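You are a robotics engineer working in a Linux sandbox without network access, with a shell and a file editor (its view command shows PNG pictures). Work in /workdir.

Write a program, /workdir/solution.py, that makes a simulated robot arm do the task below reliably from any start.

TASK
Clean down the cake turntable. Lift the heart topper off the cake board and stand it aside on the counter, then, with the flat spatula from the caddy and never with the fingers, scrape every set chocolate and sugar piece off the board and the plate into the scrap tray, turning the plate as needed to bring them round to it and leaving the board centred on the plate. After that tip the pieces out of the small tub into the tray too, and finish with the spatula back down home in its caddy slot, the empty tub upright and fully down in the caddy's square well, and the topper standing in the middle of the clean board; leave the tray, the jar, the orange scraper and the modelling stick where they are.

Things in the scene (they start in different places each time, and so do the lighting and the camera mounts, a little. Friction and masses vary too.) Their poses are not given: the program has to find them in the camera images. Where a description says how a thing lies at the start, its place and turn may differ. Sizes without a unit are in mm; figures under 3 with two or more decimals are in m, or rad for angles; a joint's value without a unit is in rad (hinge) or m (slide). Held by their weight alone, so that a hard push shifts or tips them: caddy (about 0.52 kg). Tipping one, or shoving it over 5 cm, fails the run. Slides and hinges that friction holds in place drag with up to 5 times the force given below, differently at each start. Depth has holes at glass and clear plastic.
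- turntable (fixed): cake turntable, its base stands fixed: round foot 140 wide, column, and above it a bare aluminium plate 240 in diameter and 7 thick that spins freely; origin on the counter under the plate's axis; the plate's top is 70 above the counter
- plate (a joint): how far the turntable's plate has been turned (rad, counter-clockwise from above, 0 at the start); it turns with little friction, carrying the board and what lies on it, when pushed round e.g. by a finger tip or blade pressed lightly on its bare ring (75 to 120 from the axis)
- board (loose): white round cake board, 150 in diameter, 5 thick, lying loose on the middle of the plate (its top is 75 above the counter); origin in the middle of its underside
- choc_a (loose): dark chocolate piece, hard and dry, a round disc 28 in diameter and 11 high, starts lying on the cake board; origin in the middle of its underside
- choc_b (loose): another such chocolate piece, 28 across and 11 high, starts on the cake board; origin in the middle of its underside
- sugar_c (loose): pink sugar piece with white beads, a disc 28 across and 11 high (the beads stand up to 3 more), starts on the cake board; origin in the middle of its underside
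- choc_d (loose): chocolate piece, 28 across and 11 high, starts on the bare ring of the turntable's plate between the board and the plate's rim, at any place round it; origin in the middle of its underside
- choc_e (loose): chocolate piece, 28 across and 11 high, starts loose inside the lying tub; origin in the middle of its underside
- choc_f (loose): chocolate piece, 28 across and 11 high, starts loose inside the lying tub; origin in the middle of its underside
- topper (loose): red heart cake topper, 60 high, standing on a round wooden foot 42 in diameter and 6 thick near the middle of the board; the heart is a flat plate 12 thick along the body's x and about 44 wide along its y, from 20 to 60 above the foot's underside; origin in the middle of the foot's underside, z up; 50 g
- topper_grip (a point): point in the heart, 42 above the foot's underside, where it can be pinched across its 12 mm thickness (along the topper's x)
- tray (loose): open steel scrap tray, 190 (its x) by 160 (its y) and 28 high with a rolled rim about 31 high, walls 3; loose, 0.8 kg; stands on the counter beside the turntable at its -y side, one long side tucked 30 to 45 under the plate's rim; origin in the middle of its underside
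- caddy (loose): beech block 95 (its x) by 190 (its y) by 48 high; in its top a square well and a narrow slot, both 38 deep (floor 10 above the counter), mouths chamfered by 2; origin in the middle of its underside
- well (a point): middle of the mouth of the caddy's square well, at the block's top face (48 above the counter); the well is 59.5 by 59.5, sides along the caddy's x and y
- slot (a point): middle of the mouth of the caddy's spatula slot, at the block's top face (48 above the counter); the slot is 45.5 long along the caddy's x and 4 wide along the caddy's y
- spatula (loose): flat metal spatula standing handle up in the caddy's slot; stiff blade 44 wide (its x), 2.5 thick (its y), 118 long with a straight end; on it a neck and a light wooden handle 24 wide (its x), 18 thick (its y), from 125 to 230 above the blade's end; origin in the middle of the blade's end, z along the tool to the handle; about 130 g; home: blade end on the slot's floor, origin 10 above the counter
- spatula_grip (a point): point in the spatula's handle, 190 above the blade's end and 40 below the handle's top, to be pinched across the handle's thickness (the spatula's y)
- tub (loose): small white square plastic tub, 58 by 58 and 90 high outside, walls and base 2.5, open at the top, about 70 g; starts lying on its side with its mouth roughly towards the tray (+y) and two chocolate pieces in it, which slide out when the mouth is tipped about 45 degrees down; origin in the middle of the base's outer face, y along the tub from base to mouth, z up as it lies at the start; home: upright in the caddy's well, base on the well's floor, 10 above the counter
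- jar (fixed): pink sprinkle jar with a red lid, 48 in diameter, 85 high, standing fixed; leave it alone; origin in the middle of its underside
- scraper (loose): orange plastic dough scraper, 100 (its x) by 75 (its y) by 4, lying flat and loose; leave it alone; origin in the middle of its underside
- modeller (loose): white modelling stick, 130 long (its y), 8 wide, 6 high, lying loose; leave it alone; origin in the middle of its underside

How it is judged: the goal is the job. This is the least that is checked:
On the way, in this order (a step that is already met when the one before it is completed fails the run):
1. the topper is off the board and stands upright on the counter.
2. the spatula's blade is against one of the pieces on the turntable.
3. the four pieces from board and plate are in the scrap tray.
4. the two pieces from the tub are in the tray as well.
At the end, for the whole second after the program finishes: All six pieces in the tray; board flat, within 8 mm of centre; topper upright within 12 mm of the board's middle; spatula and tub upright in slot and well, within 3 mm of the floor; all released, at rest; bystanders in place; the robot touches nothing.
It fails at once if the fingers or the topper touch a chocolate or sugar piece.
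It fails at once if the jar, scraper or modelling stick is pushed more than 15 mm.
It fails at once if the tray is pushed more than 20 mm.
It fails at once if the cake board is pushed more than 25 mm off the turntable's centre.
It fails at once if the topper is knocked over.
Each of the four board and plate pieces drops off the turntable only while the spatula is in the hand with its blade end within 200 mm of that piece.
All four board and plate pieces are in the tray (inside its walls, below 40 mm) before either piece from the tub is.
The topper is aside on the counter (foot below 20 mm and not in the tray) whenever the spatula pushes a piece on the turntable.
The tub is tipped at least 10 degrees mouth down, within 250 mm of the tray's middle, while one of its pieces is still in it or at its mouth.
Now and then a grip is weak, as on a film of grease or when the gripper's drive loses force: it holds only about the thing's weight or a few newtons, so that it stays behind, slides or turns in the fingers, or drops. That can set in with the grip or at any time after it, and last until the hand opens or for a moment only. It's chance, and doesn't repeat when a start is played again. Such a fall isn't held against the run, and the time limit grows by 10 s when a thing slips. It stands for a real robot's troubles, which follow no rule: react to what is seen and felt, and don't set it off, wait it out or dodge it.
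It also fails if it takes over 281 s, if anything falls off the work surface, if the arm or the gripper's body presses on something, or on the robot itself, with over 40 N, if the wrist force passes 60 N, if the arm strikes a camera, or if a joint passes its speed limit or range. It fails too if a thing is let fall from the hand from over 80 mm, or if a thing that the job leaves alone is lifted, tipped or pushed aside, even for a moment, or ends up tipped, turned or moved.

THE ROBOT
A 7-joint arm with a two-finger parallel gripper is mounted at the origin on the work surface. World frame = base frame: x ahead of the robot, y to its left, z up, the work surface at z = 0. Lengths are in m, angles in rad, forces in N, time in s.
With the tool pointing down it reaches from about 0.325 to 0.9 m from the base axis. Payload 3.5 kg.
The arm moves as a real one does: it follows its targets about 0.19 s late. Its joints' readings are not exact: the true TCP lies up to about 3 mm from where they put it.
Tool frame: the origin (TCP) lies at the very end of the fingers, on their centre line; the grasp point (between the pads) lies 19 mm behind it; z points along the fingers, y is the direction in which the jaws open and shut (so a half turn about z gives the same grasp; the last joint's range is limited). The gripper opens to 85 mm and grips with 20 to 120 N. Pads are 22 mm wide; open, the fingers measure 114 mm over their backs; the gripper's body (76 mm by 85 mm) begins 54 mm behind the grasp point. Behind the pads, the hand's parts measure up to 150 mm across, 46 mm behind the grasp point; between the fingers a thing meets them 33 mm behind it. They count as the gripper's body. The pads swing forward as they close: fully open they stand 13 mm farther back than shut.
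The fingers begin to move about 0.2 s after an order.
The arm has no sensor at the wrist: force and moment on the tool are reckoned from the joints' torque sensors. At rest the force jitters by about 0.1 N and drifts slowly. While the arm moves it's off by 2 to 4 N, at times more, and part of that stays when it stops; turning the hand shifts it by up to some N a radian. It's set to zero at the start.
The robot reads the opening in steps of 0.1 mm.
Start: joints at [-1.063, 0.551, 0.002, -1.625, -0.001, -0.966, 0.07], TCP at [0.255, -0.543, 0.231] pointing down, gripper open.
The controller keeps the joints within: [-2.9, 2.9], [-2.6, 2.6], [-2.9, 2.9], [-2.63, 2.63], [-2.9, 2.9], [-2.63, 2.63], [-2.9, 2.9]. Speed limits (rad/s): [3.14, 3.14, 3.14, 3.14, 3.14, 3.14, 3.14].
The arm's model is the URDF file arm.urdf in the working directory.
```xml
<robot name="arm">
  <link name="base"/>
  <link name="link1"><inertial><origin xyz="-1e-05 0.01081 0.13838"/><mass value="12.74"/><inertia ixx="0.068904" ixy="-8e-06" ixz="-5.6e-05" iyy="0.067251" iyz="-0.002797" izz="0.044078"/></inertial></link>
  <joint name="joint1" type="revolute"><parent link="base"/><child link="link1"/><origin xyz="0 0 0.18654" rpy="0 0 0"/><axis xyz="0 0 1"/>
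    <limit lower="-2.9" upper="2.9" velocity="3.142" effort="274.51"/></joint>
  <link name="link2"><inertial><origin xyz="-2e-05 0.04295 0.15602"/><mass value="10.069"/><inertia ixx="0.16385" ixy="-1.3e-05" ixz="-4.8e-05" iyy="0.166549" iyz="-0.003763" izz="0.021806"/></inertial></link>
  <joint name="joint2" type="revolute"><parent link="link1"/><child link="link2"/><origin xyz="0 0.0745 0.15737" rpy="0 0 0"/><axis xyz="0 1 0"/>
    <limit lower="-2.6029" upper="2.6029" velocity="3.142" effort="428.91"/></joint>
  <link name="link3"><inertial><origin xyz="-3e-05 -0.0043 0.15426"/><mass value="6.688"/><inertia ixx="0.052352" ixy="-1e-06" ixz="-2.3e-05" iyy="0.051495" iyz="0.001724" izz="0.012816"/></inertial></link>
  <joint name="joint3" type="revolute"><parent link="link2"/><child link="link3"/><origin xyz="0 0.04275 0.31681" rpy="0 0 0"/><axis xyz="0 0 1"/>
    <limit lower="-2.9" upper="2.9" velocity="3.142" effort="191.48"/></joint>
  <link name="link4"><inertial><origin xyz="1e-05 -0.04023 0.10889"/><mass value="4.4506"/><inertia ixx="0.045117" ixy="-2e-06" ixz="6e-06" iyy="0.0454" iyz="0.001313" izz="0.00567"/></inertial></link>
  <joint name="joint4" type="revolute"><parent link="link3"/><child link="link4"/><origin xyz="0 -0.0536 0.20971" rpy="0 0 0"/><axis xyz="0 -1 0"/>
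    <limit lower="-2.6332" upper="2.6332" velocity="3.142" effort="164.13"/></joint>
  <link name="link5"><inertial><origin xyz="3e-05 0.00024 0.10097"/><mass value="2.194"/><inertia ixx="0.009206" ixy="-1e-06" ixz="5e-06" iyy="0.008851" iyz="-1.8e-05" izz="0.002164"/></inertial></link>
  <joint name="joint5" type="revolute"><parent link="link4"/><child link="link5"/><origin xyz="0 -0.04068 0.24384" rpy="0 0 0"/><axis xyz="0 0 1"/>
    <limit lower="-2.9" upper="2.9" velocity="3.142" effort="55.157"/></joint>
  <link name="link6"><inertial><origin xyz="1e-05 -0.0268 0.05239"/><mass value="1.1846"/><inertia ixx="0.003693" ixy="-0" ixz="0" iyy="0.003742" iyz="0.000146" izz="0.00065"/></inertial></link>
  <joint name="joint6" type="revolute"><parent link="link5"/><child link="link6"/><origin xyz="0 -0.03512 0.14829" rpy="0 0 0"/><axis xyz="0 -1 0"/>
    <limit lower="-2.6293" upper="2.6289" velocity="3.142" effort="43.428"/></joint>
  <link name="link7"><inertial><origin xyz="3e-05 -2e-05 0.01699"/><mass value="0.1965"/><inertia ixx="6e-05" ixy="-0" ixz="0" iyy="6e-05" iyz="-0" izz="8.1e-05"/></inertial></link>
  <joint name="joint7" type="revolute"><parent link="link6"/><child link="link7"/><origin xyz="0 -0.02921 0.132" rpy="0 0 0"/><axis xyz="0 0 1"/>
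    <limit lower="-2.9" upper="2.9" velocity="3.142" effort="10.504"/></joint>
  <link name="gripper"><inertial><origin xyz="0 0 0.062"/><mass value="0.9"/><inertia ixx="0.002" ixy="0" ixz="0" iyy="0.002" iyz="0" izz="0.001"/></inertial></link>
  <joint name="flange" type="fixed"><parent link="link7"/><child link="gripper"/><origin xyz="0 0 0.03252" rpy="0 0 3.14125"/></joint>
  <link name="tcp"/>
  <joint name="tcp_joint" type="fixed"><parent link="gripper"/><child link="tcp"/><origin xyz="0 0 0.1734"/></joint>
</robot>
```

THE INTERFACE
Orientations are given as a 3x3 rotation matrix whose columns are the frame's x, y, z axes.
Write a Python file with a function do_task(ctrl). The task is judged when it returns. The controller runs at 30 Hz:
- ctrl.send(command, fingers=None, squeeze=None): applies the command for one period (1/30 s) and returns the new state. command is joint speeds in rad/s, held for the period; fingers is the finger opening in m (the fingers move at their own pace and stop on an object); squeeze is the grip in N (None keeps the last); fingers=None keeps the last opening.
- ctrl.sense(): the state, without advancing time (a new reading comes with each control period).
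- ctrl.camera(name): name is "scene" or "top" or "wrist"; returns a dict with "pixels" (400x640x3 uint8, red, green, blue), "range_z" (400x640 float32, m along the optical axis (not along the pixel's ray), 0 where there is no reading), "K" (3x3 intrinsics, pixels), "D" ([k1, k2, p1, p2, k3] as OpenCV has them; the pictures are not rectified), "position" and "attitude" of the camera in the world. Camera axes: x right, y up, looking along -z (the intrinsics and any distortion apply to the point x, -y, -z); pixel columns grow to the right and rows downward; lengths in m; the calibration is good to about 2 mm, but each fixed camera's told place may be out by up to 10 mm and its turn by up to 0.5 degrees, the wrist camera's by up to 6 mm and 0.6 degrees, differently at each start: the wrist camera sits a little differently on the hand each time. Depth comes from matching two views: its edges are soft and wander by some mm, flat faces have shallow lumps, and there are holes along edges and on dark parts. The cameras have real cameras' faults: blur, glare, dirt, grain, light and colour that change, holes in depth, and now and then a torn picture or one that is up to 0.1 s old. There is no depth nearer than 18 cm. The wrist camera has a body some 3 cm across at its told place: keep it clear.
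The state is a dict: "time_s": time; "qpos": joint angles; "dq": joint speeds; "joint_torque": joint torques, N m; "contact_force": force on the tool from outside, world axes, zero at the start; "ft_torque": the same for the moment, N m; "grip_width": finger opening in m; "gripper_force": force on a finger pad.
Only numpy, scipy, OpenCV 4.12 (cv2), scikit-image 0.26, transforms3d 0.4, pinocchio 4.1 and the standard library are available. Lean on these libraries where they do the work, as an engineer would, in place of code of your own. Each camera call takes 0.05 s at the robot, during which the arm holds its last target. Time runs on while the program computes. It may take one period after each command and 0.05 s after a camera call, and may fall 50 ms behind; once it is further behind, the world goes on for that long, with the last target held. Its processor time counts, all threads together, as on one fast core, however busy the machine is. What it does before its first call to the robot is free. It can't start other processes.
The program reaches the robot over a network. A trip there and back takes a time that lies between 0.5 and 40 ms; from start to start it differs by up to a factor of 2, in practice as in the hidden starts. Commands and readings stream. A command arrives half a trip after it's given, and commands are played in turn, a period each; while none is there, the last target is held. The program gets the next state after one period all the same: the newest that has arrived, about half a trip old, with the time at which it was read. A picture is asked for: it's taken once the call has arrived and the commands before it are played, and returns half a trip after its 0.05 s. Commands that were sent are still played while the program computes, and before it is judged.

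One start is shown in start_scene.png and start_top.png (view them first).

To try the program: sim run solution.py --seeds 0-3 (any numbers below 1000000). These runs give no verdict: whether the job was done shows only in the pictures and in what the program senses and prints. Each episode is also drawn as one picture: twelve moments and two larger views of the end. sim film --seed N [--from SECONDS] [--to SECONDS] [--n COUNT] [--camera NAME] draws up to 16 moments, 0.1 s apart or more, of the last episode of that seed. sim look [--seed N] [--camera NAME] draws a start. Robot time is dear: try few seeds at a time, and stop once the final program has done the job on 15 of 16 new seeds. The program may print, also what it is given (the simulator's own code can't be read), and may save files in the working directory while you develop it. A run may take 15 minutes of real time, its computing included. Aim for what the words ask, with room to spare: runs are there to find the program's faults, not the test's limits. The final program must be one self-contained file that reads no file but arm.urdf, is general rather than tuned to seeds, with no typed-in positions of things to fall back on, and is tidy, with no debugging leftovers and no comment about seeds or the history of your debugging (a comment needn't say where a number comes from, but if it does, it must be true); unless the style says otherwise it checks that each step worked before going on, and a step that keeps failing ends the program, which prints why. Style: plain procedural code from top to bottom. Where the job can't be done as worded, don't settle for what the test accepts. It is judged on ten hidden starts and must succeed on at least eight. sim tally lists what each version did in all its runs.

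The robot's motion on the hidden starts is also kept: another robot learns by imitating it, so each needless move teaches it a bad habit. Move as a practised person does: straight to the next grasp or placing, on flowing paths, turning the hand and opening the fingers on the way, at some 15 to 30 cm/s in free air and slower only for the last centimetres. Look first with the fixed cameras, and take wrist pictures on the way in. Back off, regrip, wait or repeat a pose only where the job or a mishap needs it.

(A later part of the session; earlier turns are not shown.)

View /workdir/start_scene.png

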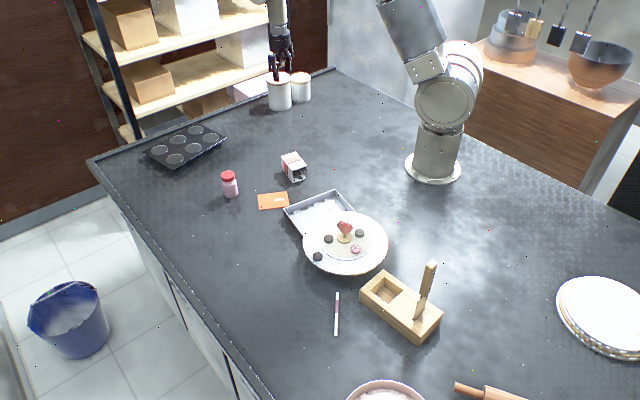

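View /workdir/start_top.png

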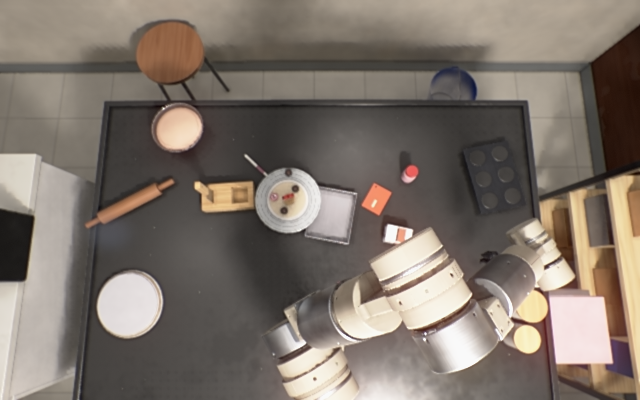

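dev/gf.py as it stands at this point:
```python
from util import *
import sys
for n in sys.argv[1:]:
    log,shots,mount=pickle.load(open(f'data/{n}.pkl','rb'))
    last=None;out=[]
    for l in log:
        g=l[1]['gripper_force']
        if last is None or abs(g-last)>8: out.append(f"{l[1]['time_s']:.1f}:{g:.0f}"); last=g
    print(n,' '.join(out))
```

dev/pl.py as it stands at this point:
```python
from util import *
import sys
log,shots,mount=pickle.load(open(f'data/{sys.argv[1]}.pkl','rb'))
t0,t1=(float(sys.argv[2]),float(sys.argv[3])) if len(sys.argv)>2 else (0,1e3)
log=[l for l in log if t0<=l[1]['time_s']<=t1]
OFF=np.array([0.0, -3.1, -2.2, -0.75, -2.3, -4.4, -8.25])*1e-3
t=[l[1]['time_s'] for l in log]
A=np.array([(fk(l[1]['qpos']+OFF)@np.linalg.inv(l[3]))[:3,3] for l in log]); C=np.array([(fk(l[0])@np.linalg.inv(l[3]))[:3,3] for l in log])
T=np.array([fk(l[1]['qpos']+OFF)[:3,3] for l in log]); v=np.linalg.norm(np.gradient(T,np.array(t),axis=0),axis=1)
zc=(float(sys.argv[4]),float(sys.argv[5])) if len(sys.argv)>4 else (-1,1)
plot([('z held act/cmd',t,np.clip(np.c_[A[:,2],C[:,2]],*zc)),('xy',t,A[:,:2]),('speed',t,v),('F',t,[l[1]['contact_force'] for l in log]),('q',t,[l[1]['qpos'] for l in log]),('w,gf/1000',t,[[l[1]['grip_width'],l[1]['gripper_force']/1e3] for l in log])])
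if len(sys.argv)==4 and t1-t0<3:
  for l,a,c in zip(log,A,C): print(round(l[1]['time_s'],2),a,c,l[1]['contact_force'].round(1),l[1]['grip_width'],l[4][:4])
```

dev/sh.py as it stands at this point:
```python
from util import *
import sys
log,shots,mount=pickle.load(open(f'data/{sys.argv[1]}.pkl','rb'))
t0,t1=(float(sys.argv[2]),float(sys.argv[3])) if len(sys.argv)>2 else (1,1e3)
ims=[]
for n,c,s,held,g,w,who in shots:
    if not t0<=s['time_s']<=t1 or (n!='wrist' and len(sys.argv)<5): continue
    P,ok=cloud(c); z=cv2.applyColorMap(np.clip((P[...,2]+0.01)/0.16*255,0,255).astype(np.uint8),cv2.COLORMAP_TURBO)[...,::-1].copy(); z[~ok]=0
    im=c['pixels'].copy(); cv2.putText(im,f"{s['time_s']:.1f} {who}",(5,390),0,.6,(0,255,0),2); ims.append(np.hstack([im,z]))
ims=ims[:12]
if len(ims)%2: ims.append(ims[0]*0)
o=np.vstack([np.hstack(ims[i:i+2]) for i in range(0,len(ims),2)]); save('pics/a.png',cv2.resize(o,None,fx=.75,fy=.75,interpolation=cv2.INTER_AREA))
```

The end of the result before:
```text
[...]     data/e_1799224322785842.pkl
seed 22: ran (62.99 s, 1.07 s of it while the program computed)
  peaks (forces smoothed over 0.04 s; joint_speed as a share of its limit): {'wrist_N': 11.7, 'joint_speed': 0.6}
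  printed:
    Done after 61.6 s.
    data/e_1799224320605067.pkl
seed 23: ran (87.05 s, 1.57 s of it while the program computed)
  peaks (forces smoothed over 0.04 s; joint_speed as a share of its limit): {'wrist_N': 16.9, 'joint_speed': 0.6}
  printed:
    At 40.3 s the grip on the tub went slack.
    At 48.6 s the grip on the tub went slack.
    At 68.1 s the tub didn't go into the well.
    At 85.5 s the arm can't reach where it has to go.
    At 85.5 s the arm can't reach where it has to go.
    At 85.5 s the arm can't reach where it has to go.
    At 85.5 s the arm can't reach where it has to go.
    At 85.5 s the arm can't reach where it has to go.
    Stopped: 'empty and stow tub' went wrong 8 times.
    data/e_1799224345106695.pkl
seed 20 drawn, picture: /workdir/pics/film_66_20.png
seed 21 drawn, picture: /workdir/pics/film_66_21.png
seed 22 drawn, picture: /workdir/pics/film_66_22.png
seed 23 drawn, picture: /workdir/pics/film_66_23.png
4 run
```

```bash
cd /workdir && python3 dev/gf.py r23; python3 dev/pl.py r23 38 86; python3 dev/sh.py r23 38 86
```

View /workdir/pics/p.png

View /workdir/pics/a.png

View /workdir/pics/film_66_23.png

```text
r23 0.6:0 5.6:27 8.8:0 12.8:67 12.8:97 34.4:0 40.0:54 40.2:16 40.2:6 40.4:54 41.0:0 46.8:54 48.4:23 48.5:9 48.5:58 75.4:0 81.2:55
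```

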